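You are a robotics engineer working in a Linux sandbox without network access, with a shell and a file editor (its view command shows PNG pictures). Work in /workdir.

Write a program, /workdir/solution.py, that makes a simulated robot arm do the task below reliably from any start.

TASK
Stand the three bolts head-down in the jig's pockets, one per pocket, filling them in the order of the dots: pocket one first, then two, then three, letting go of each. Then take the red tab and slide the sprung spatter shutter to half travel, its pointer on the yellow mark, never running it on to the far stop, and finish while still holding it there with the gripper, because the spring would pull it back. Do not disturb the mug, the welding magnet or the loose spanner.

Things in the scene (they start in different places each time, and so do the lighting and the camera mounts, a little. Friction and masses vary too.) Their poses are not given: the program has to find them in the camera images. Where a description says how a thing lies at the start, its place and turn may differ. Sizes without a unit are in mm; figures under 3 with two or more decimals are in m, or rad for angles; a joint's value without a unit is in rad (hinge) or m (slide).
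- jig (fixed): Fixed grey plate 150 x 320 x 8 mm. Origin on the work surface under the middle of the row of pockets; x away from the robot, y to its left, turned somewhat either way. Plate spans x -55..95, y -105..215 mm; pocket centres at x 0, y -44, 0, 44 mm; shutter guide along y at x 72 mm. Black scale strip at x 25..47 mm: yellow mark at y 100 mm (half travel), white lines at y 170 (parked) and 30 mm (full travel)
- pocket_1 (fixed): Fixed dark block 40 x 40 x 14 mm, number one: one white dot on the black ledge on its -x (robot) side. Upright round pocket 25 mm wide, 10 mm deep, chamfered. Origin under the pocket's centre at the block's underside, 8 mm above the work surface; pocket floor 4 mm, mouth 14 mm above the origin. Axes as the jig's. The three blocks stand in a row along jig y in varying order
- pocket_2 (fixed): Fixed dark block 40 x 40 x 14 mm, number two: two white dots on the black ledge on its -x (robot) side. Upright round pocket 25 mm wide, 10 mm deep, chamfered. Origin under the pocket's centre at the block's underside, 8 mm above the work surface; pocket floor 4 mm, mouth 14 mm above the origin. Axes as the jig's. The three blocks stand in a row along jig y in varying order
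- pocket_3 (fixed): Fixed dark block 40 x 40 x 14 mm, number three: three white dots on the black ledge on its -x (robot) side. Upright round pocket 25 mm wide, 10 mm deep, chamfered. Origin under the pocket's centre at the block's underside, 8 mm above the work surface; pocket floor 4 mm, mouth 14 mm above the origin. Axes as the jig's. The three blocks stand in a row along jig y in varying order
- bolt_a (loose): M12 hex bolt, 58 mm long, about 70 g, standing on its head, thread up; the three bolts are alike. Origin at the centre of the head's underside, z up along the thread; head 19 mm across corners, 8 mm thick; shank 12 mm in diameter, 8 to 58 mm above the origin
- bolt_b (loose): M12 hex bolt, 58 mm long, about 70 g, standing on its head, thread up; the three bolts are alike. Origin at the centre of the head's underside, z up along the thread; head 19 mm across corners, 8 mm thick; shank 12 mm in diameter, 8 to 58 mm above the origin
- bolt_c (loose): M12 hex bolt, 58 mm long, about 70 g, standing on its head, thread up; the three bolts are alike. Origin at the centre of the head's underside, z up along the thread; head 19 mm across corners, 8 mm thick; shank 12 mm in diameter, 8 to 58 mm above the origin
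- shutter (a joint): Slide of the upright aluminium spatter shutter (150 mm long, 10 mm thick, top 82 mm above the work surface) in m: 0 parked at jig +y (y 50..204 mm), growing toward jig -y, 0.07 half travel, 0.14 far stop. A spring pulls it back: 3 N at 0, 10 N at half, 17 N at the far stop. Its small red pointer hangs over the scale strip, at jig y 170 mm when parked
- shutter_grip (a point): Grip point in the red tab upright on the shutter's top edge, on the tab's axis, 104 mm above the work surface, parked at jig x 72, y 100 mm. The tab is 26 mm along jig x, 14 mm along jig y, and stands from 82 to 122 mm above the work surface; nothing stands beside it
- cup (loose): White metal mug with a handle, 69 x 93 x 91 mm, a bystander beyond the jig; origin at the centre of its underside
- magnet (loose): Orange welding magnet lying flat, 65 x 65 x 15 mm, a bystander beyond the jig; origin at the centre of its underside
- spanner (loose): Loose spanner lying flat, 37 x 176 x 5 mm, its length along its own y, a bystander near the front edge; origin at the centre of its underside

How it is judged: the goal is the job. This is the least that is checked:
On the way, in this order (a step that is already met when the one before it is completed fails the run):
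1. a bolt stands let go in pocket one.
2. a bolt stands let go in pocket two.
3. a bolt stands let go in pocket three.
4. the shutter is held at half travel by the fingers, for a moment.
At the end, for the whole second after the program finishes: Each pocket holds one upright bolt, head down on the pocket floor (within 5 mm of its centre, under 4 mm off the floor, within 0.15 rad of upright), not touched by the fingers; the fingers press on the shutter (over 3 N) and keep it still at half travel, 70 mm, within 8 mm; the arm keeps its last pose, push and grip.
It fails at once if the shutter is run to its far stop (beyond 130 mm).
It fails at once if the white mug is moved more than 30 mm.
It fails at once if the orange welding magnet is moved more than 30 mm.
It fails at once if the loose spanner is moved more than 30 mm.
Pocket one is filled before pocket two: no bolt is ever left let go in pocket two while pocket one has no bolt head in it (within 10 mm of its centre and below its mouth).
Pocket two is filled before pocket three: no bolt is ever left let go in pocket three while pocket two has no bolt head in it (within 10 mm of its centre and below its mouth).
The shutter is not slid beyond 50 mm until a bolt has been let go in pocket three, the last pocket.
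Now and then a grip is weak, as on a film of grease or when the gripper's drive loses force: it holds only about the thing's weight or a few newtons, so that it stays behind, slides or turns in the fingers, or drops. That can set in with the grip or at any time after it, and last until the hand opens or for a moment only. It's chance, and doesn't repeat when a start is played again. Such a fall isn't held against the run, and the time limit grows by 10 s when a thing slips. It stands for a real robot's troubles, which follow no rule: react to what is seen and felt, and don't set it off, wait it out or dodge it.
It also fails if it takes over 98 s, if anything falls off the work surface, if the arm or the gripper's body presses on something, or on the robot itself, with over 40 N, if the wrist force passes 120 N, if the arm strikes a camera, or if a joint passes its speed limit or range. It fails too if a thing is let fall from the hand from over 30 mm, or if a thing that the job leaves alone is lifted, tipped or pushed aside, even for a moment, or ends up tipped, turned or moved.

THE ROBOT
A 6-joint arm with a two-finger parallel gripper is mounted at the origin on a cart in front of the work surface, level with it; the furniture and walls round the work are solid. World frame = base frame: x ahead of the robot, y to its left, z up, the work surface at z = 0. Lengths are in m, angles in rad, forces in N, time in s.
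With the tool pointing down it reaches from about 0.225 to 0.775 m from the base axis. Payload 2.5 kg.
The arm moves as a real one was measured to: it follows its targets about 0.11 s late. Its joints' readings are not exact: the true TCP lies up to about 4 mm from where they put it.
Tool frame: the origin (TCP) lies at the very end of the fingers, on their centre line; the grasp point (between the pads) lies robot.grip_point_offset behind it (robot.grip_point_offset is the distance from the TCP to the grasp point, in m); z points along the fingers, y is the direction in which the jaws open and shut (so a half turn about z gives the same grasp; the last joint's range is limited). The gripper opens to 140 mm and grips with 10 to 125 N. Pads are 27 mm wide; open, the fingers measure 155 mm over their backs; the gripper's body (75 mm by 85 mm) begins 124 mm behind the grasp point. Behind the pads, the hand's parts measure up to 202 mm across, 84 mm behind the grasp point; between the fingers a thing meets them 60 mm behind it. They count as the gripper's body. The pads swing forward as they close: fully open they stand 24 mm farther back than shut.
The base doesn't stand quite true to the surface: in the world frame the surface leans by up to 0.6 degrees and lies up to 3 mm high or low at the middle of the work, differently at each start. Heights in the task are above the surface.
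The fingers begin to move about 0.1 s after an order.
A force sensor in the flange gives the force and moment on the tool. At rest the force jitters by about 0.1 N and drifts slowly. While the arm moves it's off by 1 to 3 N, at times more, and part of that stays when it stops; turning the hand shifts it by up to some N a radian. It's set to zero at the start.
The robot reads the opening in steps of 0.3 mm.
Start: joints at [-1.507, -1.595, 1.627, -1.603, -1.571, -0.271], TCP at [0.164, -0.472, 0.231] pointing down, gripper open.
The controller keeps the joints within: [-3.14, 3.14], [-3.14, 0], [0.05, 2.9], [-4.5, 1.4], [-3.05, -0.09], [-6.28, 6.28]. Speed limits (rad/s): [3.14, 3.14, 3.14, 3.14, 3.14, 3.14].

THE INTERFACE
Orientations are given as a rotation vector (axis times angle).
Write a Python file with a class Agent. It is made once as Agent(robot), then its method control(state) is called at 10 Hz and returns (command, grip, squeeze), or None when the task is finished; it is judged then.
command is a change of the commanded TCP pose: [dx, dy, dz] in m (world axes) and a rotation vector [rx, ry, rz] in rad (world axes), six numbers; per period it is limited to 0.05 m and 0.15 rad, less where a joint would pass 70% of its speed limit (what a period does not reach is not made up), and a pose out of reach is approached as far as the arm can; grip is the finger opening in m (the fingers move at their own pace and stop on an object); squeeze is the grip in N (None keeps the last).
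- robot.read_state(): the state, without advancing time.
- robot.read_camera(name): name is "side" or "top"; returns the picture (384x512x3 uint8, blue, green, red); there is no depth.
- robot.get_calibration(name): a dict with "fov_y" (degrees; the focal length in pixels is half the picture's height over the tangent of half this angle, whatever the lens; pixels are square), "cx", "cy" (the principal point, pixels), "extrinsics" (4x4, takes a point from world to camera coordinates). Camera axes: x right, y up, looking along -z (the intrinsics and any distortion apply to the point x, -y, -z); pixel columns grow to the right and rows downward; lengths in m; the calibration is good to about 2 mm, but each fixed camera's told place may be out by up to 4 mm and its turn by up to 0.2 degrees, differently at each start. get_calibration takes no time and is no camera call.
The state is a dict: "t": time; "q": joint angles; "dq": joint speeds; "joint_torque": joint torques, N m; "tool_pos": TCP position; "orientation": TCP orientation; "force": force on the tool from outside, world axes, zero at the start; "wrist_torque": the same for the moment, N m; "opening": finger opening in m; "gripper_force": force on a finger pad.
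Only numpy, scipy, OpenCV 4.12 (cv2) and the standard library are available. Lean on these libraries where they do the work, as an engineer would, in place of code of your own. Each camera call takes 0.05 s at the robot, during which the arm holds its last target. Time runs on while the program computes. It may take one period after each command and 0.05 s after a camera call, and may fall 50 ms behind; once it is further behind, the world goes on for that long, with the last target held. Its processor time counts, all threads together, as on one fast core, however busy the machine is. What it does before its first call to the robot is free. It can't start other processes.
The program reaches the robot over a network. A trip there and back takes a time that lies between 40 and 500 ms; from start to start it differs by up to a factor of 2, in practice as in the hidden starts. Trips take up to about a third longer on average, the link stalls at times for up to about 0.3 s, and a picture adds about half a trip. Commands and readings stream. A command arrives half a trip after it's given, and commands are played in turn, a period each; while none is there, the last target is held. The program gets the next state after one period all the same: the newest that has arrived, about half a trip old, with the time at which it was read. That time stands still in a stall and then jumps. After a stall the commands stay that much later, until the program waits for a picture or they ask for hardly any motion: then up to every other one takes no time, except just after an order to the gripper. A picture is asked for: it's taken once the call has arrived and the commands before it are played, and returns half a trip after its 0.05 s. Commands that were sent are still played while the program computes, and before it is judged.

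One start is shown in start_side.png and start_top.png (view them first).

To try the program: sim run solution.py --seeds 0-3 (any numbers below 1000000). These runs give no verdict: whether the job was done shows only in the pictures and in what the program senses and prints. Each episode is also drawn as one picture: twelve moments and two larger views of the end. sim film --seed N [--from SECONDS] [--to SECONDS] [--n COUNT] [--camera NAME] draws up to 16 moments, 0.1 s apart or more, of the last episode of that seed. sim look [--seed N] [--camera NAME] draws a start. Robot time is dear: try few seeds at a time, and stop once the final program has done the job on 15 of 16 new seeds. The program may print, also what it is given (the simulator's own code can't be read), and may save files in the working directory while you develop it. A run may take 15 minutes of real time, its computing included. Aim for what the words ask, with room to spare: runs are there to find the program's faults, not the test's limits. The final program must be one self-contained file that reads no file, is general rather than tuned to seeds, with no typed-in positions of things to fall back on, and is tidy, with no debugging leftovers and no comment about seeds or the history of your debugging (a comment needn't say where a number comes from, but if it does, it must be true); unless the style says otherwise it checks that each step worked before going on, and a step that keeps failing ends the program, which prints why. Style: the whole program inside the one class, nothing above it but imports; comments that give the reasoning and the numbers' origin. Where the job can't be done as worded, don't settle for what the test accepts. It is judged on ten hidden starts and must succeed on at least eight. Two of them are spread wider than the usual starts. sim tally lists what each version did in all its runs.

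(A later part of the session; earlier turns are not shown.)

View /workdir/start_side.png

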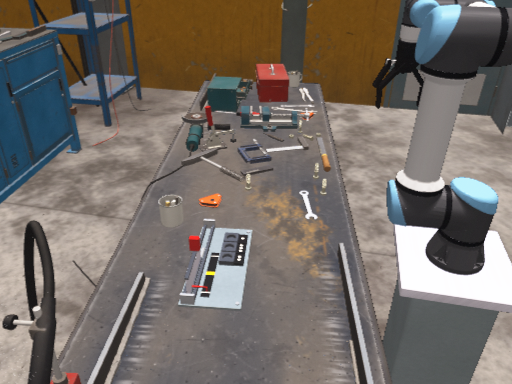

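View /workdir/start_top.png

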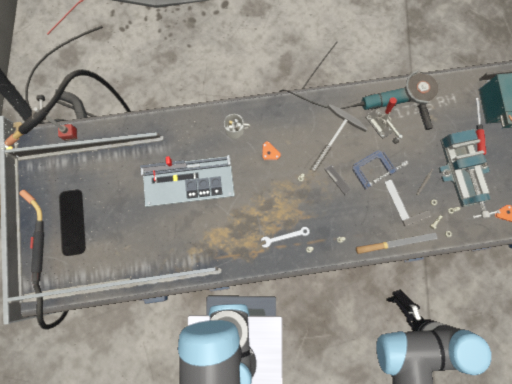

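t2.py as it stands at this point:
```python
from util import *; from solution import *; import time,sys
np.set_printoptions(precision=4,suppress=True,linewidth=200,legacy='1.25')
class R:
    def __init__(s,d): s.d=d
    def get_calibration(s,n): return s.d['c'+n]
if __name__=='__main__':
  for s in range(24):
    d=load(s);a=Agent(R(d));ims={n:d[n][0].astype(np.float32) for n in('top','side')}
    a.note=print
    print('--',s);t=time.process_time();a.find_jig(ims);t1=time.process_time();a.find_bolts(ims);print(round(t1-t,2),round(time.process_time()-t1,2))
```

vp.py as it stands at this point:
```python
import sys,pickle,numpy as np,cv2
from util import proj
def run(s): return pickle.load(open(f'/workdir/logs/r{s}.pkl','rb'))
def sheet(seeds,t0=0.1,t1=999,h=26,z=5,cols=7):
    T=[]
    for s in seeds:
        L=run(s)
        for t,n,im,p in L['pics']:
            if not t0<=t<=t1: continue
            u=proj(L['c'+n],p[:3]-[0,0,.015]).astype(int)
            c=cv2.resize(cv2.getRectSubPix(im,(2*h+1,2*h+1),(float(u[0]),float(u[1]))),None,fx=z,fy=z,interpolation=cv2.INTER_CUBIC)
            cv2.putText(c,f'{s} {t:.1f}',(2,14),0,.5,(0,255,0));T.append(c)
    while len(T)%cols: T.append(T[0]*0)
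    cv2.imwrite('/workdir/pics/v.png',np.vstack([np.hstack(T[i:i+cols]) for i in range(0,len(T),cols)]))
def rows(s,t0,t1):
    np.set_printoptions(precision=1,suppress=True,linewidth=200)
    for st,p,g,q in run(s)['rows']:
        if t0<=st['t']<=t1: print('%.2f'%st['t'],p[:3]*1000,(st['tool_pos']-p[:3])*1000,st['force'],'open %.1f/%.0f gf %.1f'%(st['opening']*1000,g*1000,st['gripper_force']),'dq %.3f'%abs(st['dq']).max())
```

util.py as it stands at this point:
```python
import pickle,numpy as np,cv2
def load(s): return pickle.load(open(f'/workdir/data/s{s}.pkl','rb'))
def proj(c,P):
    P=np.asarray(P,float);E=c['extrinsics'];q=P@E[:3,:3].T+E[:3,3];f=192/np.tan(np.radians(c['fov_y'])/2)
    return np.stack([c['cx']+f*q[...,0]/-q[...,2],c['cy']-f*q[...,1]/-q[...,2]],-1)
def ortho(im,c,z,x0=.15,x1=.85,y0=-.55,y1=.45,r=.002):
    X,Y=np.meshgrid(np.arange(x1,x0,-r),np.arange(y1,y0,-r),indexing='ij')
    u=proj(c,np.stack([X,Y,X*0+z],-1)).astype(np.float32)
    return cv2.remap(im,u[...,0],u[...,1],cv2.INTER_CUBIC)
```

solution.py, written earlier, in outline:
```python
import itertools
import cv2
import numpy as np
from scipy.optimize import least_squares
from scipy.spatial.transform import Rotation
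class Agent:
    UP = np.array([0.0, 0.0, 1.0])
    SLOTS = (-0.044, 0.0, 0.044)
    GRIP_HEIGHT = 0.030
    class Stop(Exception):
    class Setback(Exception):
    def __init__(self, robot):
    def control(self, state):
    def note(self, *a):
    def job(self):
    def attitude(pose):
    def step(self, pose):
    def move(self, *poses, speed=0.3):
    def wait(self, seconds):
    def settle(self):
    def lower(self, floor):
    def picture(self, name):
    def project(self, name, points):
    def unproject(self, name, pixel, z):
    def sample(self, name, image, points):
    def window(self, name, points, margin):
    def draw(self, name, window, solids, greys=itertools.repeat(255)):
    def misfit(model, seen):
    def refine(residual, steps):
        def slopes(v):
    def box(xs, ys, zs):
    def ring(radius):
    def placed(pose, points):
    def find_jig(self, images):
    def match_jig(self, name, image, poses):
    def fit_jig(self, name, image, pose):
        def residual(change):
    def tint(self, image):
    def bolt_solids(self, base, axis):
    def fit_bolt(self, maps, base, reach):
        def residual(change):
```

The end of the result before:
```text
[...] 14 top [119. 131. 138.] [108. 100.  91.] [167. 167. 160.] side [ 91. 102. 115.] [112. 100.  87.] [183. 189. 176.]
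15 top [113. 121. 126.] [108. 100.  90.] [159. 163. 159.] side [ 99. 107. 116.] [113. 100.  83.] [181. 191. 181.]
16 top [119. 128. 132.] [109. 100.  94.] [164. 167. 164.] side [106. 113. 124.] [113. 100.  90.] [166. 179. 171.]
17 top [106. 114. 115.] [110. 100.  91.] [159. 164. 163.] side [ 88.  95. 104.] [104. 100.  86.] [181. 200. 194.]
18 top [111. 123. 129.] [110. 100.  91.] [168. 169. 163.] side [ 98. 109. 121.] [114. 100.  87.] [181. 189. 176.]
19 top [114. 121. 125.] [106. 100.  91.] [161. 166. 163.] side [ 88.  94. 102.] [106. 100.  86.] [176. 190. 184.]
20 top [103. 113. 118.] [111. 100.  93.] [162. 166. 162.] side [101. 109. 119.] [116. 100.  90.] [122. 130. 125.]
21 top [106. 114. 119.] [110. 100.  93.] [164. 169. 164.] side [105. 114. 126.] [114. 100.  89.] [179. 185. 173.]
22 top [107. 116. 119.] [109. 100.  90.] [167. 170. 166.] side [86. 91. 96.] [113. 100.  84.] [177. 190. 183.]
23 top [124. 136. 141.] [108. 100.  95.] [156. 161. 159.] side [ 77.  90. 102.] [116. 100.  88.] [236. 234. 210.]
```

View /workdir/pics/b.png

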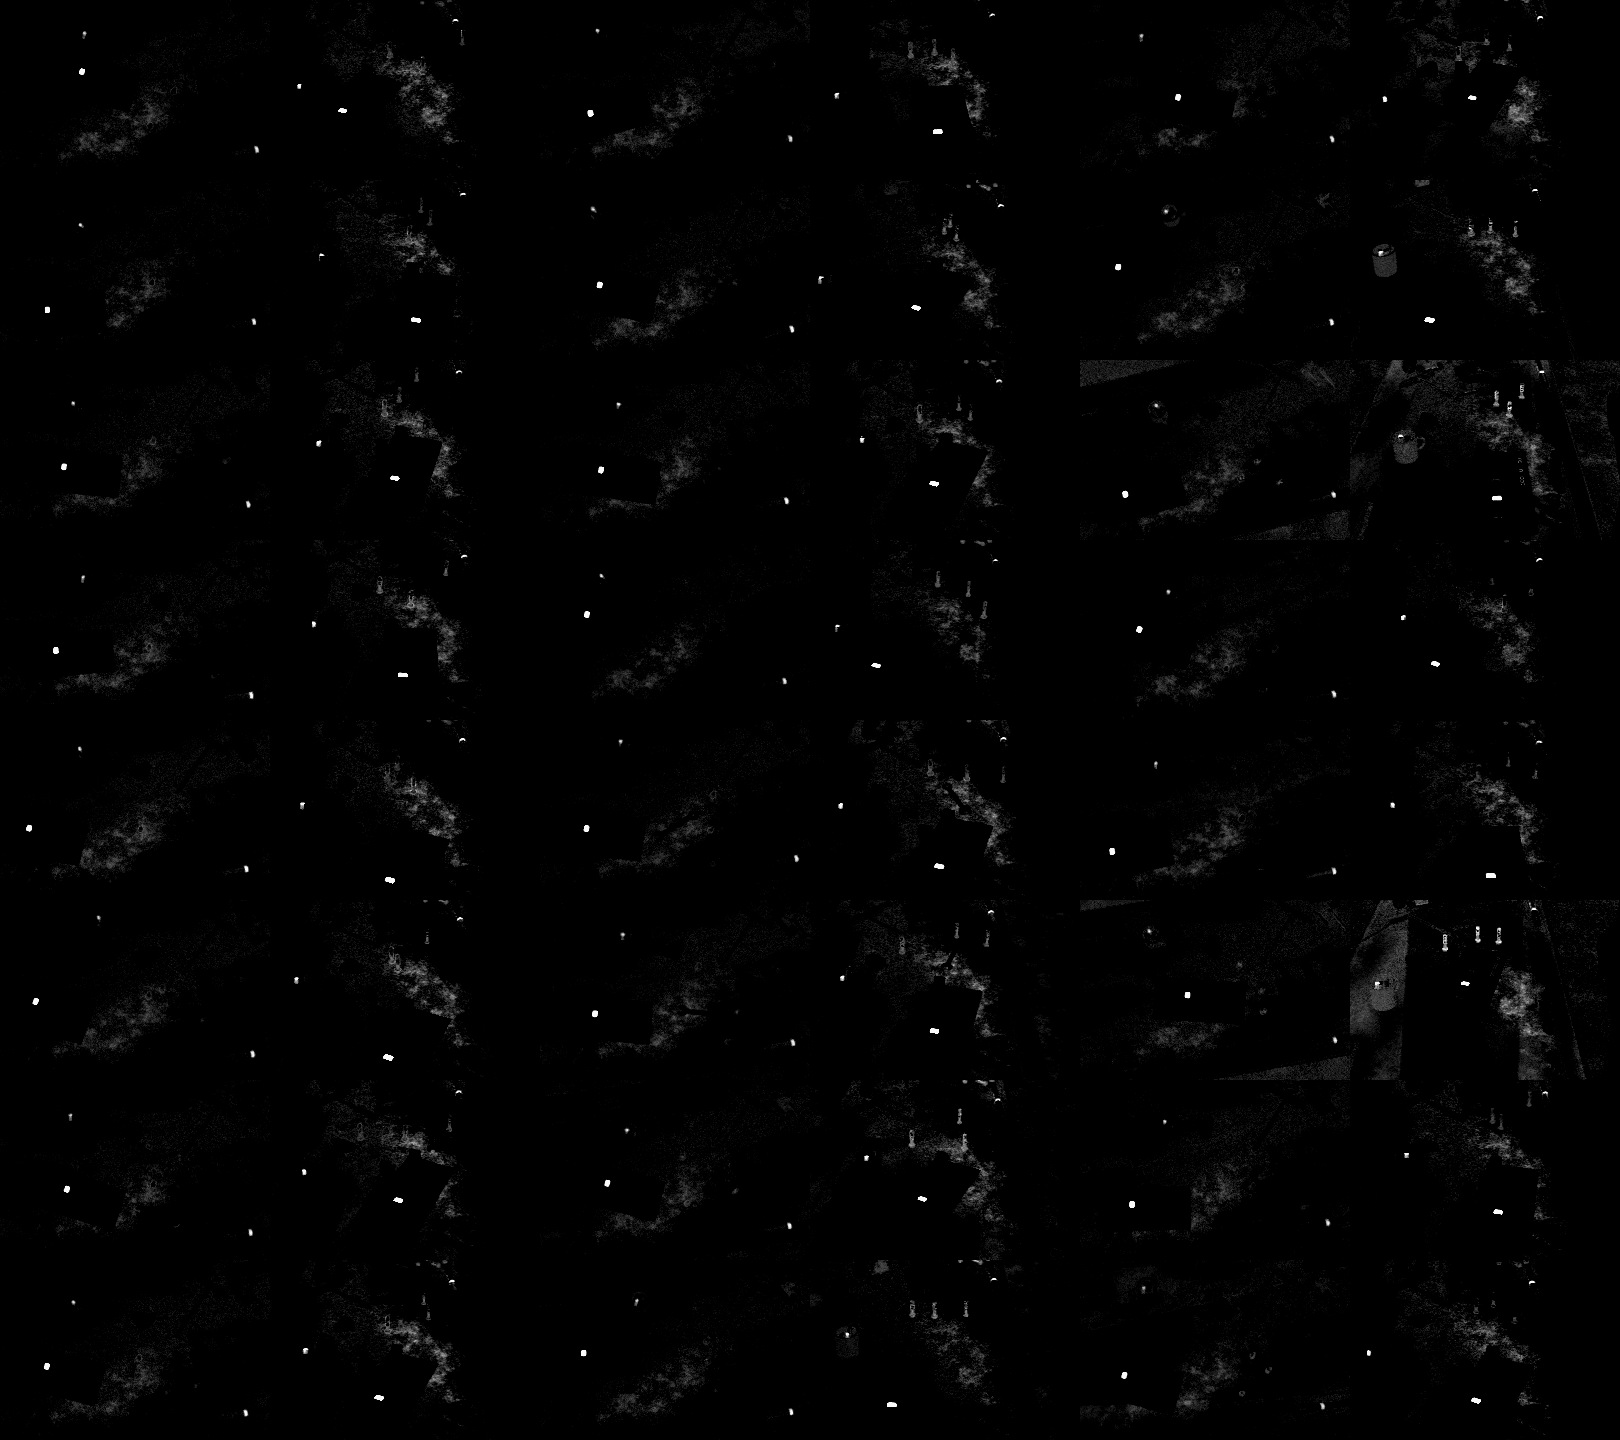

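```bash
cd /workdir; cat > t4.py <<'E'
from t2 import *
from vp import run
L=run(1);a=Agent(R(L));a.cameras=L['cameras'];a.jig=L['jig']
first=L['pics'][1][2].astype(np.float32)
plate=np.median(a.sample('side',first,a.placed(a.jig,a.box(range(-40,15,5),range(90,190,5),[8]))),0)
T=[]
for t,n,im,p in L['pics']:
    if round(t,1) not in (6.2,9.4,24.3,15.4,30.7,45.3): continue
    im=im.astype(np.float32);u=tuple(a.project('side',p[:3]-[0,0,.03]))
    b,g,r=cv2.split(im/plate);y=((r+g)/2-b)
    sat=y/np.maximum((r+g)/2,.5)
    d=im-first;ch=np.clip(np.max([abs(d).max(2)/25,abs(a.tint(d))/8,abs(d[...,2]-d[...,0])/15],0)*1.4-.4,0,1)
    print(t,np.median(d,(0,1)),np.percentile(abs(d),80))
    T.append(np.vstack([cv2.resize(cv2.getRectSubPix(np.clip(x,0,255).astype(np.uint8),(51,51),u),None,fx=6,fy=6,interpolation=0) for x in (im,np.dstack([y*700]*3),np.dstack([sat*700]*3),np.dstack([ch*255]*3))]))
cv2.imwrite('pics/b.png',np.hstack(T))
E
python3 t4.py
```

View /workdir/pics/b.png

```text
6.1667 [-1. -1. -1.] 3.0
9.4083 [-1. -1. -1.] 3.0
15.45 [-1. -1. -1.] 3.0
24.3333 [-1. -1. -1.] 3.0
30.675 [-1. -1. -1.] 3.0
45.2917 [-1. -1. -1.] 3.0
```

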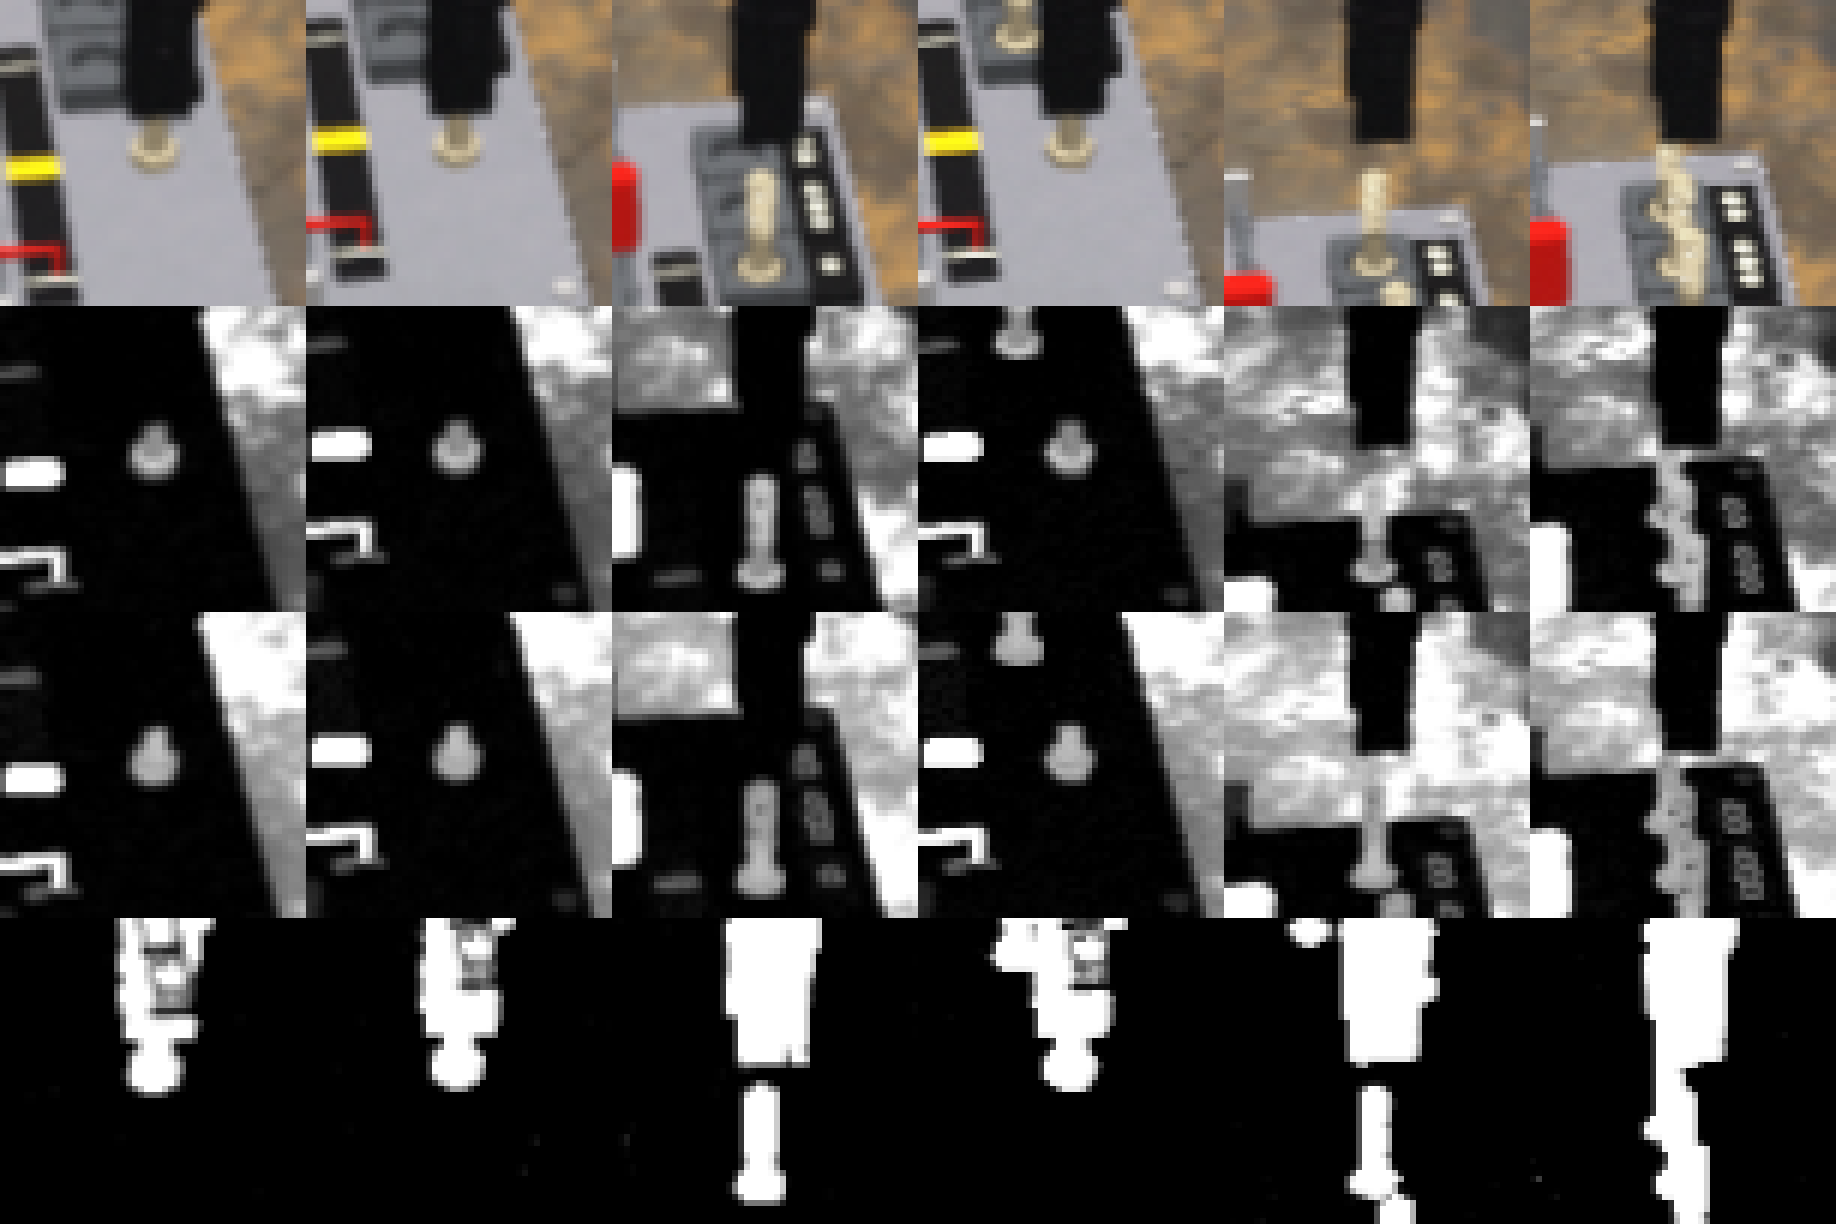

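```bash
cd /workdir; cat > solution.py <<'E'
import itertools

import cv2
import numpy as np
from scipy.optimize import least_squares
from scipy.spatial.transform import Rotation


class Agent:
    """Stands three bolts in the jig's pockets in dot order, then holds the shutter at half travel.

    Cameras and arm together can be out by 10 mm, but a head has only 3 mm of play in a pocket.
    So each bolt is first touched down on the bare part of the jig's plate. With its height known
    from the touch, one side picture tells where its head is on the jig, and the short way from
    there to the pocket is a relative move, in which those errors cancel.

    The job is a generator that yields one command per period. A hand pose is (x, y, z, yaw, tilt):
    the jaws open across the yaw direction, and a positive tilt leans the hand towards it.
    A bolt is (base, axis): the centre of the head's underside and the way the thread points.
    """

    UP = np.array([0.0, 0.0, 1.0])

    # Heights above the work surface and places in the jig's frame, from the task's description.
    PLATE, FLOOR, MOUTH = 0.008, 0.012, 0.022
    SLOTS = (-0.044, 0.0, 0.044)
    TAB = (0.072, 0.100)
    HALF_TRAVEL = 0.070

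    BARE = (-0.018, 0.135)  # middle of the plate's bare part, where bolts are gauged and righted
    LANE = -0.042           # jig x of the way along the row: the pads pass placed bolts by 22 mm
    HANG = 0.030            # fingertips to the head's underside: 28 mm of shank held, head in view
    CARRY = 0.045           # head height in transit: over the guide's ends, yet a short fall
    CLEAR = 0.105           # fingertips over standing bolts (70 mm when in a pocket)
    HIGH = 0.155            # fingertips over the tab (122 mm)
    OPEN, NARROW = 0.042, 0.032  # openings round a 12 mm shank: in the open, and in tight places
    SQUEEZE = 30.0          # ample for 70 g, and a bolt that jams slides before the wrist is hurt
    TRIES = 5

    class Stop(Exception):
        """The job can't go on."""

    class Setback(Exception):
        """A step failed and may be tried again."""

    def __init__(self, robot):
        self.robot = robot
        self.cameras = {}
        for name in ("top", "side"):
            told = robot.get_calibration(name)
            to_world = np.linalg.inv(np.array(told["extrinsics"], float))
            self.cameras[name] = dict(axes=to_world[:3, :3] * [1, -1, -1], place=to_world[:3, 3],
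                                      focal=192 / np.tan(np.radians(told["fov_y"]) / 2),
                                      centre=np.array([told["cx"], told["cy"]]))
        self.grip, self.squeeze = self.OPEN, self.SQUEEZE
        self.holding = False
        self.offset = np.zeros(3)  # the arm's reading less the cameras', learnt on the plate
        self.filled = []           # floor centres of the pockets done so far
        self.script = self.job()

    def control(self, state):
        self.state = state
        try:
            return next(self.script), self.grip, self.squeeze
        except StopIteration:
            return None
        except self.Stop as reason:
            print(f"Giving up: {reason}.")
            return None

    def note(self, *a):  # DEV
        pass  # DEV

    # ---------------------------------------------------------------- the job

    def job(self):
        self.pose = self.measured_pose()
        self.home = self.pose.copy()  # from here the arm hides the work from neither camera
        self.first = {name: self.picture(name) for name in self.cameras}
        self.find_jig()
        self.loose = self.find_bolts({name: self.tint(image) for name, image in self.first.items()}, 3, False)
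        self.starts = list(self.loose)
        if len(self.loose) < 3:
            raise self.Stop(f"only {len(self.loose)} of the three bolts can be seen")
        for number in (1, 2, 3):
            pocket = self.on_jig(0, self.SLOTS[self.dots.index(number)], self.FLOOR)
            yield from self.persist(f"pocket {number}", lambda again: self.fill(pocket, again))
            self.filled.append(pocket)
        yield from self.persist("the shutter", lambda again: self.slide_shutter())

    def persist(self, what, step):
        for attempt in range(self.TRIES):
            try:
                return (yield from step(attempt > 0))
            except self.Setback as reason:
                self.note("SETBACK")  # DEV
                print(f"Setback at {what}: {reason}.")
        raise self.Stop(f"{what} failed {self.TRIES} times")

    def fill(self, pocket, again):
        if again:
            yield from self.look_again()
            for k, (base, axis) in enumerate(self.loose):
                if axis[2] > 0.9 and np.linalg.norm(base - pocket) < 0.007:
                    del self.loose[k]
                    return
        if not self.loose:
            raise self.Setback("no loose bolt can be seen")
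        # Bolts that fell or stand on the jig are in the way, so they go first. Of the others the
        # one nearest the lane goes first: then none of the rest stands on its way there.
        entry = self.on_jig(self.LANE, -0.110, 0)
        self.loose.sort(key=lambda b: (b[1][2] > 0.9 and b[0][2] < 0.004, np.linalg.norm(b[0] - entry)))
        base, axis = self.loose.pop(0)
        if axis[2] > 0.9:
            base = base + self.offset
        else:
            base = yield from self.stand_up(base + self.offset, axis)
        yield from self.pick(base)
        yield from self.carry_to_plate()
        yield from self.insert(pocket)

    def look_again(self):
        """Back out of whatever went wrong and find the bolts afresh."""
        yield from self.release(self.NARROW)
        yield from self.move(self.at_height(self.HIGH), self.home)
        yield from self.wait(0.8)
        self.pose = self.measured_pose()
        maps = {}
        for name in self.cameras:
            image = self.picture(name)
            # Where a bolt stood in the first picture the background is unknown: go by colour there.
            maps[name] = np.where(self.outline(name, self.starts), self.tint(image), self.change(name, image))
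            maps[name][self.outline(name, [(p, self.UP) for p in self.filled])] = 0
        self.loose = self.find_bolts(maps, 3 - len(self.filled), True)

    def pick(self, base):
        """Take a standing bolt by its shank, the jaws turned away from anything close by."""
        others = [b for b, _ in self.loose] + self.filled + [self.on_jig(x, -0.098, 0) for x in (0.06, 0.09)]

        def room(yaw):
            fingers = base[:2] + np.outer([-0.028, 0.028], [-np.sin(yaw), np.cos(yaw)])
            return min(0.040, *(np.linalg.norm(fingers - p[:2], axis=1).min() for p in others))

        yaw = max(self.jig[2] + np.radians([0, -30, 30, -60, 60, -90]), key=room)
        self.grip = self.OPEN
        yield from self.reach(base + self.HANG * self.UP, yaw)
        yield from self.grasp(0.013)

    def carry_to_plate(self):
        x, y, _ = self.in_jig(self.pose[:3])
        height = self.HANG + (0.135 if self.behind_shutter(self.pose[:3]) else self.CARRY)
        if x > self.LANE and abs(y) < 0.080:
            height = max(height, self.HANG + 0.085)  # out of the row, over the placed bolts
        way = [self.at_height(height)]
        if y < 0.080:
            way += [self.hand(self.on_jig(self.LANE, v, height)) for v in (max(y, -0.110), 0.080)]
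        yield from self.move(*way, self.hand(self.on_jig(*self.BARE, height) + self.offset))

    def gauge(self):
        """Touch the held bolt on the plate. Returns the hand's reading less the head's place."""
        for _ in range(3):
            yield from self.go(self.hand(self.on_jig(*self.BARE, self.HANG + self.CARRY) + self.offset))
            # A look from above first, in case the bolt has slid down in the fingers.
            _, hang = self.see_head(self.CARRY)
            expected = self.PLATE + hang + self.offset[2]
            yield from self.go(self.at_height(expected + 0.009))
            firm = yield from self.touch_down(expected - 0.009)
            head, hang = self.see_head(self.PLATE)
            shift = self.state["tool_pos"] - head
            self.note("gauge", firm, "expected %.4f" % expected, shift, "hang %.4f" % hang)  # DEV
            if firm and hang < self.HANG + 0.012:
                # The jaws centre the bolt along jig y only, so only that part holds for other grips.
                across = self.on_jig(0, 1, 0) - self.on_jig(0, 0, 0)
                self.offset = (shift @ across) * across + (shift[2] - hang) * self.UP
                return shift
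            print("The bolt slides in the fingers: taking it afresh.")
            yield from self.release(self.NARROW)
            yield from self.go(self.hand(head + self.offset + self.HANG * self.UP))
            yield from self.grasp(0.013)
        raise self.Setback("the bolt keeps sliding in the fingers")

    def insert(self, pocket):
        slot = self.in_jig(pocket)[1]
        # Low along the lane and in from the robot's side, the head 10 mm above the blocks.
        route = [self.on_jig(x, y, self.MOUTH + 0.010) for x, y in ((self.LANE, 0.080), (self.LANE, slot), (0, slot))]
        # Jig y runs along the side camera's line of sight, so a repeated miss is sought along it.
        for nudge in (0, 0, 0.003, -0.003):
            shift = yield from self.gauge()
            way = [self.at_height(route[0][2] + shift[2])] + [self.hand(p + shift) for p in route]
            yield from self.go(*way, self.hand(self.on_jig(0, slot + nudge, self.MOUTH + 0.004) + shift), speed=0.2)
            floor = self.FLOOR + shift[2]
            firm = yield from self.touch_down(floor - 0.005)
            self.note("insert", firm, "above floor %.4f" % (self.pose[2] - floor), self.state["force"])  # DEV
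            self.picture("side")  # DEV
            if self.pose[2] < floor + 0.004:  # the chamfer would stop the head 7 mm up, the rim 10
                break
            print("The bolt stopped short of the pocket's floor: gauging it again.")
            yield from self.move(self.at_height(way[0][2]), *way[:0:-1], speed=0.2)
        else:
            yield from self.gauge()  # leaves it standing on the plate, ready for the next try
            raise self.Setback("the bolt does not enter the pocket")
        yield from self.release(self.NARROW)
        yield from self.go(self.at_height(self.CLEAR))
        if not firm:
            raise self.Setback("the pocket's floor was not felt")
        if not self.stands_in(pocket):
            raise self.Setback("no bolt is seen standing in the pocket")

    def stand_up(self, base, axis):
        """Stand a fallen bolt on the plate. Returns its base as the arm reads it.

        The hand can't lie flat so near the surface, so the quarter turn is split: the bolt is
        taken with the hand leaning 45 degrees one way and set down leaning 45 degrees the other.
        As that needs room, the bolt is first brought to the plate with the hand upright.
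        """
        heading = np.arctan2(axis[1], axis[0]) - self.jig[2]
        side = 1 if np.cos(heading) > 0 else -1  # does the thread point along the yaw or against it?
        middle = base + self.HANG * axis
        self.grip = self.NARROW
        yield from self.reach(middle + 0.008 * self.UP, self.jig[2] + np.arctan(np.tan(heading)))
        yield from self.touch_down(middle[2] - 0.012, back=0.0015)
        yield from self.grasp(0.020)

        # Laid with its thread towards the pockets, the hand leans over them, well within reach.
        spot = self.on_jig(self.BARE[0] - 0.005, self.BARE[1], self.PLATE) + self.offset
        yaw, lean = self.jig[2] - side * np.pi / 2, side * np.pi / 4
        yield from self.reach(spot + 0.014 * self.UP, yaw)
        yield from self.touch_down(spot[2] - 0.008, back=0.001)
        yield from self.release(self.NARROW)
        # Leaning, the 27 mm pad's corner is 10 mm below the TCP.
        yield from self.go(self.at_height(spot[2] + 0.010), self.hand(spot + 0.019 * self.UP, yaw, lean))
        yield from self.touch_down(spot[2], back=0.0015)
        yield from self.grasp(0.013)

        # Half a turn of yaw on the way keeps the hand leaning to the same side of the jig.
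        yaw, lean = yaw + side * np.pi, -lean
        yield from self.go(self.at_height(spot[2] + 0.055), self.hand(spot + 0.055 * self.UP, yaw, lean),
                           self.hand(spot + (self.HANG + 0.012) * self.UP, yaw, lean))
        yield from self.touch_down(spot[2] + self.HANG - 0.012)
        self.picture("side")  # DEV
        yield from self.release(self.OPEN)
        yield from self.move(self.at_height(self.CLEAR))
        # The shank lay 4 mm below the TCP, and so now stands 4 mm beside it.
        return spot + side * 0.004 * np.array([np.cos(yaw), np.sin(yaw), 0])

    def slide_shutter(self):
        """The jaws close along the slide, so a pad pushes the tab and friction plays no part."""
        along = self.on_jig(0, -1, 0) - self.on_jig(0, 0, 0)
        # Fingertips 10 mm above the shutter's edge; 1 mm along, so as not to press it on its stop.
        tab = self.on_jig(*self.TAB, 0.092) + self.offset + 0.001 * along
        self.grip, self.squeeze = self.OPEN, 60.0
        yield from self.go(self.at_height(self.HIGH), self.hand([*tab[:2], self.HIGH]), self.hand(tab))
        parked = self.see_pointer(self.first["side"])
        slid, error = 0.0, self.HALF_TRAVEL
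        try:
            yield from self.grasp(0.016)
            for _ in range(4):
                slid += error
                yield from self.go(self.hand(tab + slid * along), speed=0.06)
                yield from self.wait(0.3)
                error = self.HALF_TRAVEL - (parked - self.see_pointer(self.picture("side")))
                self.note("shutter", slid, error, self.state["opening"], self.state["gripper_force"], self.state["force"])  # DEV
                if not self.firm_on(0.016):
                    raise self.Setback("the grip on the tab gave way")
                if abs(error) < 0.002:
                    return
                if abs(slid + error - self.HALF_TRAVEL) > 0.015:
                    break
            raise self.Setback("the pointer is not on the yellow mark")
        except self.Setback:
            # Hand the shutter back to its spring gently, by as far as it is seen to be out.
            self.holding = False
            out = np.clip(parked - self.see_pointer(self.picture("side")), 0, slid)
            yield from self.move(self.hand(self.pose[:3] - out * along), speed=0.1)
            yield from self.release(self.OPEN)
            raise

    # ---------------------------------------------------------------- arm and gripper

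    def measured_pose(self):
        x_axis = Rotation.from_rotvec(self.state["orientation"]).apply([1, 0, 0])
        return np.r_[self.state["tool_pos"], np.arctan2(x_axis[1], x_axis[0]), -np.arcsin(x_axis[2])]

    def hand(self, point, yaw=None, tilt=0.0):
        """A pose; by default upright with the jaws along jig y."""
        return np.r_[point, self.jig[2] if yaw is None else yaw, tilt]

    def at_height(self, z):
        return np.r_[self.pose[:2], z, self.pose[3:]]

    def step(self, pose):
        if self.holding and self.state["opening"] < 0.005:
            self.holding = False
            raise self.Setback("the fingers have lost their hold")
        new, old = (Rotation.from_euler("ZYX", [p[3], p[4], np.pi]) for p in (pose, self.pose))
        command = np.r_[pose[:3] - self.pose[:3], (new * old.inv()).as_rotvec()]
        self.pose = pose
        yield command

    def wait(self, seconds):
        for _ in range(round(seconds * 10)):
            yield from self.step(self.pose)

    def move(self, *poses, speed=0.3):
        """Straight lines through the poses, slow enough that the controller clips no command."""
        path = [self.pose]
        for goal in poses:
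            change = goal - path[-1]
            seconds = max(np.linalg.norm(change[:3]) / speed, np.linalg.norm(change[3:]) / 1.2)
            path += list(np.linspace(path[-1], goal, int(np.ceil(seconds * 10)) + 1)[1:])
        path = np.array(path + [path[-1]] * 2)
        # A mean over three periods eases the start, the corners and the stop.
        for pose in (np.vstack([path[:1], path[:-2]]) + path[:-1] + path[1:]) / 3:
            yield from self.step(pose)

    def go(self, *poses, speed=0.3):
        """Move, and wait until the arm is there and at rest; a load may hold it 2 mm short."""
        yield from self.move(*poses, speed=speed)
        for _ in range(25):
            yield from self.wait(0.1)
            if np.linalg.norm(self.state["tool_pos"] - self.pose[:3]) < 0.004 and np.abs(self.state["dq"]).max() < 0.03:
                return
        raise self.Setback("the arm does not get to its target")

    def behind_shutter(self, point):
        x, y, _ = self.in_jig(point)
        return x > 0.020 and y > -0.040

    def reach(self, point, yaw):
        """Up, across and straight down to a point."""
        height = self.HIGH if self.behind_shutter(point) or self.behind_shutter(self.pose[:3]) else self.CLEAR
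        yield from self.go(self.at_height(max(height, self.pose[2])), self.hand([*point[:2], height], yaw),
                           self.hand(point, yaw))

    def touch_down(self, lowest, back=0.0):
        """Creep down until something bears, then take the load off. Tells whether it did.

        The arm gives by about 1 mm per 15 N, so the target never leads the last reading by more
        than 2.5 mm: that bounds the force however late the readings come.
        """
        rest = self.state["force"][2]
        for _ in range(80):
            z = self.state["tool_pos"][2]
            if self.state["force"][2] - rest > 4.0:
                yield from self.step(self.at_height(z + back))
                yield from self.wait(0.4)
                return True
            if z < lowest + 0.0005:
                break
            target = max(self.pose[2] - 0.0012, z - 0.0025, lowest)
            yield from self.step(self.at_height(min(target, self.pose[2])))
        return False

    def firm_on(self, widest):
        return 0.006 < self.state["opening"] < widest and self.state["gripper_force"] > self.squeeze / 2

    def grasp(self, widest):
        """Close on a thing. The 12 mm shank reads as 9 mm and the 14 mm tab as 12 mm."""
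        self.grip = 0.0
        for _ in range(15):
            yield from self.wait(0.1)
            if self.firm_on(widest):
                yield from self.wait(0.1)
                self.holding = True
                return
        raise self.Setback(f"no firm grip ({self.state['opening'] * 1000:.0f} mm, {self.state['gripper_force']:.0f} N)")

    def release(self, opening):
        self.holding = False
        self.grip = max(opening, min(self.state["opening"] + 0.010, 0.140))
        for _ in range(15):
            yield from self.wait(0.1)
            if self.state["opening"] > self.grip - 0.002:
                return

    # ---------------------------------------------------------------- camera geometry and fitting

    def picture(self, name):
        return self.robot.read_camera(name).astype(np.float32)

    def project(self, name, points):
        camera = self.cameras[name]
        local = (points - camera["place"]) @ camera["axes"]
        return camera["centre"] + camera["focal"] * local[..., :2] / local[..., 2:]

    def unproject(self, name, pixel, z):
        camera = self.cameras[name]
        ray = camera["axes"] @ np.append((pixel - camera["centre"]) / camera["focal"], 1)
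        return camera["place"] + ray * (z - camera["place"][2]) / ray[2]

    def sample(self, name, image, points):
        pixels = self.project(name, points).astype(np.float32).reshape(1, -1, 2)
        return cv2.remap(image, pixels, None, cv2.INTER_LINEAR)[0]

    def window(self, name, points, margin):
        pixels = self.project(name, points)
        low = np.clip(np.floor(pixels.min(0) - margin), 0, [508, 380]).astype(int)
        high = np.clip(np.ceil(pixels.max(0) + margin), low + 4, [512, 384]).astype(int)
        return np.s_[low[1]:high[1], low[0]:high[0]]

    def draw(self, name, window, solids, greys=None):
        """How convex solids look in a window, later ones in front. Drawn six times finer than
        the pixels, which span 3 mm, so that a fit resolves fractions of one."""
        rows, cols = window
        width, height = cols.stop - cols.start, rows.stop - rows.start
        canvas = np.zeros((height * 6, width * 6), np.uint8)
        for points, grey in zip(solids, greys or itertools.repeat(255)):
            pixels = (self.project(name, points) - [cols.start, rows.start] + 0.5) * 6 - 0.5
            cv2.fillConvexPoly(canvas, cv2.convexHull(np.int32(np.round(pixels * 16))), grey, shift=4)
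        small = cv2.resize(canvas, (width, height), interpolation=cv2.INTER_AREA)
        return cv2.GaussianBlur(small.astype(np.float32) / 255, (0, 0), 0.5)

    @staticmethod
    def misfit(model, seen):
        """Difference regardless of brightness and contrast: half its square is 1 - correlation."""
        model, seen = model.ravel() - model.mean(), seen.ravel() - seen.mean()
        return model / (np.linalg.norm(model) + 1e-6) - seen / (np.linalg.norm(seen) + 1e-6)

    @staticmethod
    def fit(residual, guesses, steps):
        """Refine the best guess; returns it and its correlation. Drawings change in small jumps,
        so the slopes are taken over whole steps."""
        start = np.array(min(guesses, key=lambda g: np.linalg.norm(residual(np.array(g)))))

        def scaled(v):
            return residual(start + v * steps)

        def slopes(v):
            return np.array([scaled(v + e) - scaled(v - e) for e in np.eye(len(v))]).T / 2

        best = least_squares(scaled, np.zeros(len(steps)), slopes, max_nfev=10, ftol=1e-3)
        return start + best.x * steps, 1 - best.cost

    @staticmethod
    def grid(xs, ys, zs):
        """All combinations of the values in mm, as points in m: a box's corners, or a lattice."""
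        return np.array(list(itertools.product(xs, ys, zs))) / 1000

    @staticmethod
    def ring(radius):
        angles = np.linspace(0, 2 * np.pi, 12, endpoint=False)
        return radius * np.c_[np.cos(angles), np.sin(angles), np.zeros(12)]

    @staticmethod
    def placed(pose, points):
        c, s = np.cos(pose[2]), np.sin(pose[2])
        return np.asarray(points) @ np.array([[c, s, 0], [-s, c, 0], [0, 0, 1]]) + [pose[0], pose[1], 0]

    def on_jig(self, x, y, z):
        return self.placed(self.jig, [x, y, z])

    def in_jig(self, point):
        return self.placed([0, 0, -self.jig[2]], point - self.on_jig(0, 0, 0))

    # ---------------------------------------------------------------- seeing the jig

    def find_jig(self):
        """Sets the jig's (x, y, yaw) and its dot counts, and makes both cameras agree on it."""
        hsv = cv2.cvtColor(self.first["top"].astype(np.uint8), cv2.COLOR_BGR2HSV)
        _, _, stats, centres = cv2.connectedComponentsWithStats(cv2.inRange(hsv, (22, 80, 130), (40, 255, 255)))
        marks = [self.unproject("top", c, self.PLATE) for c, s in zip(centres[1:], stats[1:]) if s[cv2.CC_STAT_AREA] >= 6]
        if not marks:
            raise self.Stop("the jig's yellow mark can't be seen")
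        green = {name: image[..., 1].copy() for name, image in self.first.items()}
        guesses = [np.append((mark - self.placed([0, 0, yaw], [0.036, 0.100, 0]))[:2], yaw)
                   for mark in marks for yaw in np.arange(-1.0, 1.0, 0.025)]
        rough = {"top": self.rough_jig("top", green["top"], guesses)}
        around = range(-20, 21, 4)
        rough["side"] = self.rough_jig("side", green["side"], rough["top"] + self.grid(around, around, [0]))

        # The dots blur together, but the more a ledge has, the brighter it is.
        ledges = [self.grid(range(-36, -27, 2), range(y - 18, y + 19, 2), [18]) for y in (-44, 0, 44)]
        glow = [sum(self.sample(name, green[name], self.placed(pose, ledge)).mean() for name, pose in rough.items())
                for ledge in ledges]
        self.dots = list(np.argsort(np.argsort(glow)) + 1)

        fits = {name: self.fit_jig(name, green[name], pose) for name, pose in rough.items()}
        # The side camera sees y and yaw foreshortened, so the top one counts for more there.
        self.jig = fits["top"][:3] + [0.5, 0.25, 0.2] * (fits["side"] - fits["top"])[:3]
        for name, (x, y, yaw, z) in fits.items():
            camera, turn = self.cameras[name], Rotation.from_euler("z", self.jig[2] - yaw).as_matrix()
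            camera["place"] = turn @ (camera["place"] - [x, y, z]) + self.on_jig(0, 0, 0)
            camera["axes"] = turn @ camera["axes"]

    def rough_jig(self, name, image, poses):
        """The pose that best shows a light plate with a dark strip and dark blocks."""
        x, y = np.mgrid[-64:50:4, -114:225:4].reshape(2, -1)
        blocks = (x > -44) & (x < 20) & (abs(y) < 64)
        strip = (x > 25) & (x < 47) & (y > 15) & (y < 185) & (abs(y - 100) > 7)
        grey = np.select([blocks, strip, (x > -55) & (y > -105) & (y < 215)], [80, 30, 185], 100)
        points = np.c_[x, y, np.where(blocks, 15, 8)] / 1000
        return min(poses, key=lambda p: np.linalg.norm(self.misfit(grey, self.sample(name, image, self.placed(p, points)))))

    def fit_jig(self, name, image, pose):
        """(x, y, yaw, z) of the jig as this camera sees it. The grey levels, and the sizes of
        the markings and ledges that the description leaves out, were measured in pictures."""
        parts = [(self.grid((-100, 150), (-150, 260), [0]), 100),      # bench
                 (self.grid((-55, 95), (-105, 215), (0, 8)), 88),      # plate's edge
                 (self.grid((-55, 95), (-105, 215), [8]), 185),        # plate
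                 (self.grid((25, 47), (15, 185), [8.4]), 28),          # scale strip
                 (self.grid((25, 47), (93, 107), [8.8]), 245),         # yellow mark
                 (self.grid((25, 47), (28, 32), [8.8]), 255),          # white lines
                 (self.grid((25, 47), (168, 172), [8.8]), 255)]
        for y, count in zip((-44, 0, 44), self.dots):
            sides = (y - 20, y + 20)
            parts += [(self.grid((-20, 20), sides, (8, 22)), 48),      # block's walls
                      (self.grid((-44, -20), sides, (8, 18)), 28),     # ledge
                      (self.grid((-20, 20), sides, [22]), 85)]         # block's top
            dots = self.grid([-32], y + 12.3 * (np.arange(count) - (count - 1) / 2), [18.4])
            parts += [(dot + self.ring(0.0047), 255) for dot in dots]
        solids, greys = zip(*parts)
        area = self.placed(pose, self.grid((-63, 52), (-113, 228), [8]))  # without the shutter
        window = self.window(name, area, 1)
        inside = self.draw(name, window, [area]) > 0.5

        def residual(v):
            model = self.draw(name, window, [self.placed(v, s) + v[3] * self.UP for s in solids], greys)
            return self.misfit(model[inside], image[window][inside])

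        found, match = self.fit(residual, [np.append(pose, 0)], [0.001, 0.001, 0.007, 0.001])
        if match < 0.7:  # the jig correlates at over 0.9
            raise self.Stop(f"the jig can't be made out in the {name} picture")
        return found

    def see_pointer(self, image):
        """Jig y of the red pointer, whose arm crosses the strip about 25 mm up."""
        ys = np.arange(50, 195)
        points = self.placed(self.jig, self.grid(range(40, 49, 2), ys, [25]))
        blue, green, red = self.sample("side", image, points).reshape(-1, len(ys), 3).mean(0).T
        redness = red - np.maximum(blue, green)
        if redness.max() < 25:
            raise self.Stop("the shutter's pointer can't be seen")
        return np.average(ys, weights=np.maximum(redness - redness.max() / 2, 0)) / 1000

    # ---------------------------------------------------------------- seeing bolts

    @staticmethod
    def greenness(image):
        """Near zero for steel, the bench and its rust alike; 10 to 15 for the bolts' plating."""
        return image @ np.float32([-0.45, 1.0, -0.55])

    def tint(self, image):
        """0..1: how much a pixel has the bolts' colour, against the light's own cast."""
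        greenness = self.greenness(image)
        return np.clip((greenness - np.median(greenness[120:300, 150:380])) / 12, 0, 1)

    def change(self, name, image):
        """0..1: how much a pixel differs from the first picture, in brightness or in hue."""
        d = image - self.first[name]
        size = np.max([np.abs(d).max(2) / 45, np.abs(self.greenness(d)) / 11, np.abs(d[..., 2] - d[..., 0]) / 25], 0)
        return np.clip(1.3 * size - 0.3, 0, 1)

    def bolt_solids(self, base, axis):
        heading = np.arctan2(axis[1], axis[0])
        across = np.array([-np.sin(heading), np.cos(heading), 0])
        frame = np.array([np.cross(across, axis), across, axis])
        return [base + np.vstack([self.ring(radius) + z * self.UP for z in ends]) @ frame
                for radius, ends in ((0.009, (0, 0.008)), (0.006, (0.008, 0.058)))]

    def outline(self, name, bolts):
        """The pixels that these bolts may cover, with 2 to spare."""
        mask = np.zeros((384, 512), np.uint8)
        for bolt in bolts:
            for solid in self.bolt_solids(*bolt):
                cv2.fillConvexPoly(mask, cv2.convexHull(np.int32(np.round(self.project(name, solid)))), 1)
        return cv2.dilate(mask, np.ones((5, 5))) > 0

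    def support(self, point):
        """Height of what a bolt at this place rests on."""
        x, y, _ = self.in_jig(point)
        if min(np.hypot(x, y - slot) for slot in self.SLOTS) < 0.007:
            return self.FLOOR
        if -0.044 < x < 0.020 and abs(y) < 0.064:
            return self.MOUTH if x > -0.020 else 0.018
        return self.PLATE if -0.055 < x < 0.095 and -0.105 < y < 0.215 else 0.0

    def find_bolts(self, maps, count, may_lie):
        """Up to count bolts: spots in the top camera's map that have a bolt's shape in both maps."""
        spots = cv2.GaussianBlur(maps["top"], (0, 0), 1.5) - cv2.GaussianBlur(maps["top"], (0, 0), 5)
        found = []
        for row, col in np.argwhere((spots == cv2.dilate(spots, np.ones((9, 9)))) & (spots > 0.15)):
            pixel = np.array([col, row])
            point = self.unproject("top", pixel, 0.020)
            within_reach = point[0] > 0.2 and 0.25 < np.hypot(*point[:2]) < 0.8
            if within_reach and (may_lie or not self.support(point)):
                found.append(self.fit_bolt(maps, pixel, self.support(point), may_lie))
        bolts = []
        self.note([(round(f[0], 2), f[1].round(3), f[2].round(2)) for f in sorted(found, key=lambda f: -f[0])[:5]])  # DEV
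        for match, base, axis in sorted(found, key=lambda f: -f[0]):
            if match > 0.5 and all(np.linalg.norm(base + 0.03 * axis - b - 0.03 * a) > 0.02 for b, a in bolts):
                bolts.append((base, axis))
        return bolts[:count]

    def fit_bolt(self, maps, pixel, level, may_lie):
        """(correlation, base, axis) of the bolt that best explains a spot in the top picture."""
        def fit_shape(shape, guesses, steps, extent):
            windows = {name: self.window(name, extent, 3) for name in maps}

            def residual(v):
                solids = self.bolt_solids(*shape(v))
                return np.concatenate([self.misfit(self.draw(name, w, solids), maps[name][w])
                                       for name, w in windows.items()]) / np.sqrt(len(windows))

            found, match = self.fit(residual, guesses, steps)
            return match, *shape(found)

        def standing(v):
            return np.array([*v, level]), self.UP

        def lying(v):
            axis = np.array([np.cos(v[3]) * np.cos(v[4]), np.sin(v[3]) * np.cos(v[4]), np.sin(v[4])])
            return v[:3] - 0.026 * axis, axis

        foot = self.unproject("top", pixel, level + 0.022) - 0.022 * self.UP
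        near = self.grid((-3, 0, 3), (-3, 0, 3), [0])
        fits = [fit_shape(standing, (foot + near)[:, :2], [0.001, 0.001], np.vstack(self.bolt_solids(foot, self.UP)))]
        if may_lie:
            spot = self.unproject("top", pixel, level + 0.007)
            extent = spot + self.ring(0.050)
            steps = [0.001, 0.001, 0.001, 0.04, 0.04]
            guesses = [[*(spot + [s * np.cos(a), s * np.sin(a), 0]), a, 0]
                       for a in np.arange(0, 2 * np.pi, np.pi / 8) for s in (-0.02, -0.01, 0, 0.01, 0.02)]
            _, base, axis = fit_shape(lying, guesses, steps, extent)
            # Head and tip differ little, so both ways round get a close look.
            middle, heading = base + 0.029 * axis, np.arctan2(axis[1], axis[0])
            extent = np.vstack(self.bolt_solids(base, axis) + self.bolt_solids(base + 0.058 * axis, -axis))
            for way, turn in ((1, 0), (-1, np.pi)):
                guess = [*(middle - way * 0.003 * axis), heading + turn, way * np.arcsin(axis[2])]
                fits.append(fit_shape(lying, [guess], steps, extent))
            self.note("  hyp", [round(f[0], 3) for f in fits])  # DEV
        return max(fits, key=lambda f: f[0])

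    def see_head(self, z):
        """The held bolt over the bare plate: its base, taken to be at height z, and how far that
        is below the fingertips. Plate and black fingers both have no yellow relative to the plate."""
        bare = self.placed(self.jig, self.grid(range(-40, 15, 5), range(90, 190, 5), [8]))
        plate = np.median(self.sample("side", self.first["side"], bare), 0)
        guess = self.on_jig(*self.BARE, z)
        window = self.window("side", guess + self.grid((-25, 25), (-15, 15), (-35, 30)), 0)

        def yellowness(image):
            blue, green, red = cv2.split(image[window] / plate)
            return (red + green - 2 * blue) / np.maximum(red + green, 1.0)

        seen = np.clip(yellowness(self.picture("side")), 0, 0.4)
        usable = cv2.dilate(yellowness(self.first["side"]), np.ones((3, 3))) < 0.07  # not bench, mark or pointer

        def residual(v):
            base = np.array([v[0], v[1], z])
            finger = base + self.placed([0, 0, self.jig[2]], self.grid((-20, 20), (5, 12), (0, 80))) + v[2] * self.UP
            model = self.draw("side", window, self.bolt_solids(base, self.UP) + [finger], (255, 255, 0))
            return self.misfit(model[usable], seen[usable])

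        guesses = [*guess[:2], 0] + self.grid(range(-12, 13, 6), range(-16, 41, 8), (30, 45))
        (x, y, hang), match = self.fit(residual, guesses, [0.001, 0.001, 0.002])
        self.note("head", self.in_jig(np.array([x, y, z])), "hang %.4f match %.2f" % (hang, match))  # DEV
        if match < 0.7:
            raise self.Setback("the bolt is not seen upright in the fingers")
        return np.array([x, y, z]), hang

    def stands_in(self, pocket):
        """Has something appeared all over the place where a bolt in this pocket must show?"""
        solids = self.bolt_solids(pocket, self.UP)
        window = self.window("side", np.vstack(solids), 2)
        own = (self.draw("side", window, solids) > 0.8) & ~self.outline("side", [(p, self.UP) for p in self.filled])[window]
        cover = self.change("side", self.picture("side"))[window][own].mean()
        self.note("cover %.2f" % cover, own.sum())  # DEV
        return cover > 0.6
E
cat > t2.py <<'E'
from util import *; from solution import *; import time,sys
np.set_printoptions(precision=4,suppress=True,linewidth=200,legacy='1.25')
class R:
    def __init__(s,d): s.d=d
    def get_calibration(s,n): return s.d['c'+n]
if __name__=='__main__':
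  for s in range(24):
    d=load(s);a=Agent(R(d));a.first={n:d[n][0].astype(np.float32) for n in('top','side')}
    a.note=lambda l:print(s,[x[0] for x in l],[tuple(x[1][:2]) for x in l[3:4]],end=' ')
    t=time.process_time();a.find_jig();a.find_bolts({n:a.tint(i) for n,i in a.first.items()},3,False);print('ptr %.4f'%a.see_pointer(a.first['side']),round(time.process_time()-t,2))
E
python3 t2.py; python3 - <<'E'
from t2 import *
from vp import run
L=run(1);a=Agent(R(L));a.first={p[1]:p[2].astype(np.float32) for p in L['pics'][:2]};a.find_jig();a.note=print;a.BARE=(-.015,.11)
P={round(p[0],1):p[2].astype(np.float32) for p in L['pics']}
for t,z in((6.2,.022),(9.4,.008),(24.3,.008),(39.2,.008)):
    a.picture=lambda n:P[t];a.see_head(z)
for t,n in((15.4,1),(30.7,2),(45.3,3)):
    a.picture=lambda n:P[t];p=a.on_jig(0,a.SLOTS[a.dots.index(n)],a.FLOOR);a.stands_in(p);a.filled.append(p)
print([a.see_pointer(P[t]) for t in (47.7,50.7)])
E
```

```text
0 [0.94, 0.93, 0.9, 0.43] [(0.396, -0.526)] ptr 0.1680 0.15
1 [0.92, 0.92, 0.84, 0.48] [(0.395, -0.524)] ptr 0.1688 0.15
2 [0.93, 0.92, 0.89, 0.41] [(0.401, -0.524)] ptr 0.1678 0.14
3 [0.93, 0.93, 0.87, 0.53, 0.41] [(0.751, 0.084)] ptr 0.1689 0.13
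4 [0.92, 0.87, 0.73, 0.46] [(0.395, -0.524)] ptr 0.1689 0.13
5 [0.93, 0.91, 0.89, 0.46] [(0.395, -0.524)] ptr 0.1683 0.17
6 [0.95, 0.94, 0.93, 0.45, 0.41] [(0.398, -0.527)] ptr 0.1684 0.14
7 [0.94, 0.93, 0.93, 0.44, 0.38] [(0.398, -0.527)] ptr 0.1682 0.12
8 [0.9, 0.88, 0.87, 0.57, 0.45] [(0.218, 0.574)] ptr 0.1682 0.16
9 [0.95, 0.93, 0.9, 0.44, 0.33] [(0.4, -0.526)] ptr 0.1690 0.14
10 [0.93, 0.92, 0.92, 0.46] [(0.396, -0.522)] ptr 0.1690 0.12
11 [0.95, 0.95, 0.92, 0.42, 0.41] [(0.398, -0.527)] ptr 0.1682 0.15
12 [0.92, 0.91, 0.88, 0.44] [(0.397, -0.523)] ptr 0.1692 0.12
13 [0.95, 0.94, 0.93, 0.43, 0.42] [(0.561, 0.315)] ptr 0.1691 0.15
14 [0.94, 0.94, 0.92, 0.38, 0.35] [(0.398, -0.523)] ptr 0.1682 0.15
15 [0.92, 0.87, 0.79, 0.42] [(0.397, -0.523)] ptr 0.1688 0.14
16 [0.95, 0.94, 0.93, 0.44] [(0.396, -0.531)] ptr 0.1689 0.14
17 [0.9, 0.89, 0.87, 0.44] [(0.394, -0.525)] ptr 0.1681 0.17
18 [0.94, 0.93, 0.9, 0.42] [(0.397, -0.522)] ptr 0.1685 0.13
19 [0.95, 0.94, 0.9, 0.44, 0.42] [(0.4, -0.522)] ptr 0.1681 0.16
20 [0.93, 0.92, 0.92, 0.43, 0.41] [(0.396, -0.533)] ptr 0.1694 0.11
21 [0.92, 0.87, 0.87, 0.44, 0.44] [(0.397, -0.525)] ptr 0.1693 0.13
22 [0.93, 0.92, 0.92, 0.45, 0.36] [(0.393, -0.53)] ptr 0.1685 0.15
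23 [0.95, 0.94, 0.94, 0.45, 0.38] [(0.395, -0.527)] ptr 0.1686 0.14
head [-0.0146  0.1141  0.022 ] hang 0.0337 match 0.99
head [-0.0135  0.113   0.008 ] hang 0.0329 match 0.98
head [-0.0139  0.1128  0.008 ] hang 0.0340 match 0.98
head [-0.0138  0.113   0.008 ] hang 0.0359 match 0.98
cover 0.95 86
cover 0.96 59
cover nan 0
[0.16754973587098904, 0.10015451798993569]
/workdir/solution.py:666: RuntimeWarning: Mean of empty slice.
  cover = self.change("side", self.picture("side"))[window][own].mean()
numpy/_core/_methods.py:144: RuntimeWarning: invalid value encountered in divide
  ret = ret.dtype.type(ret / rcount)
```

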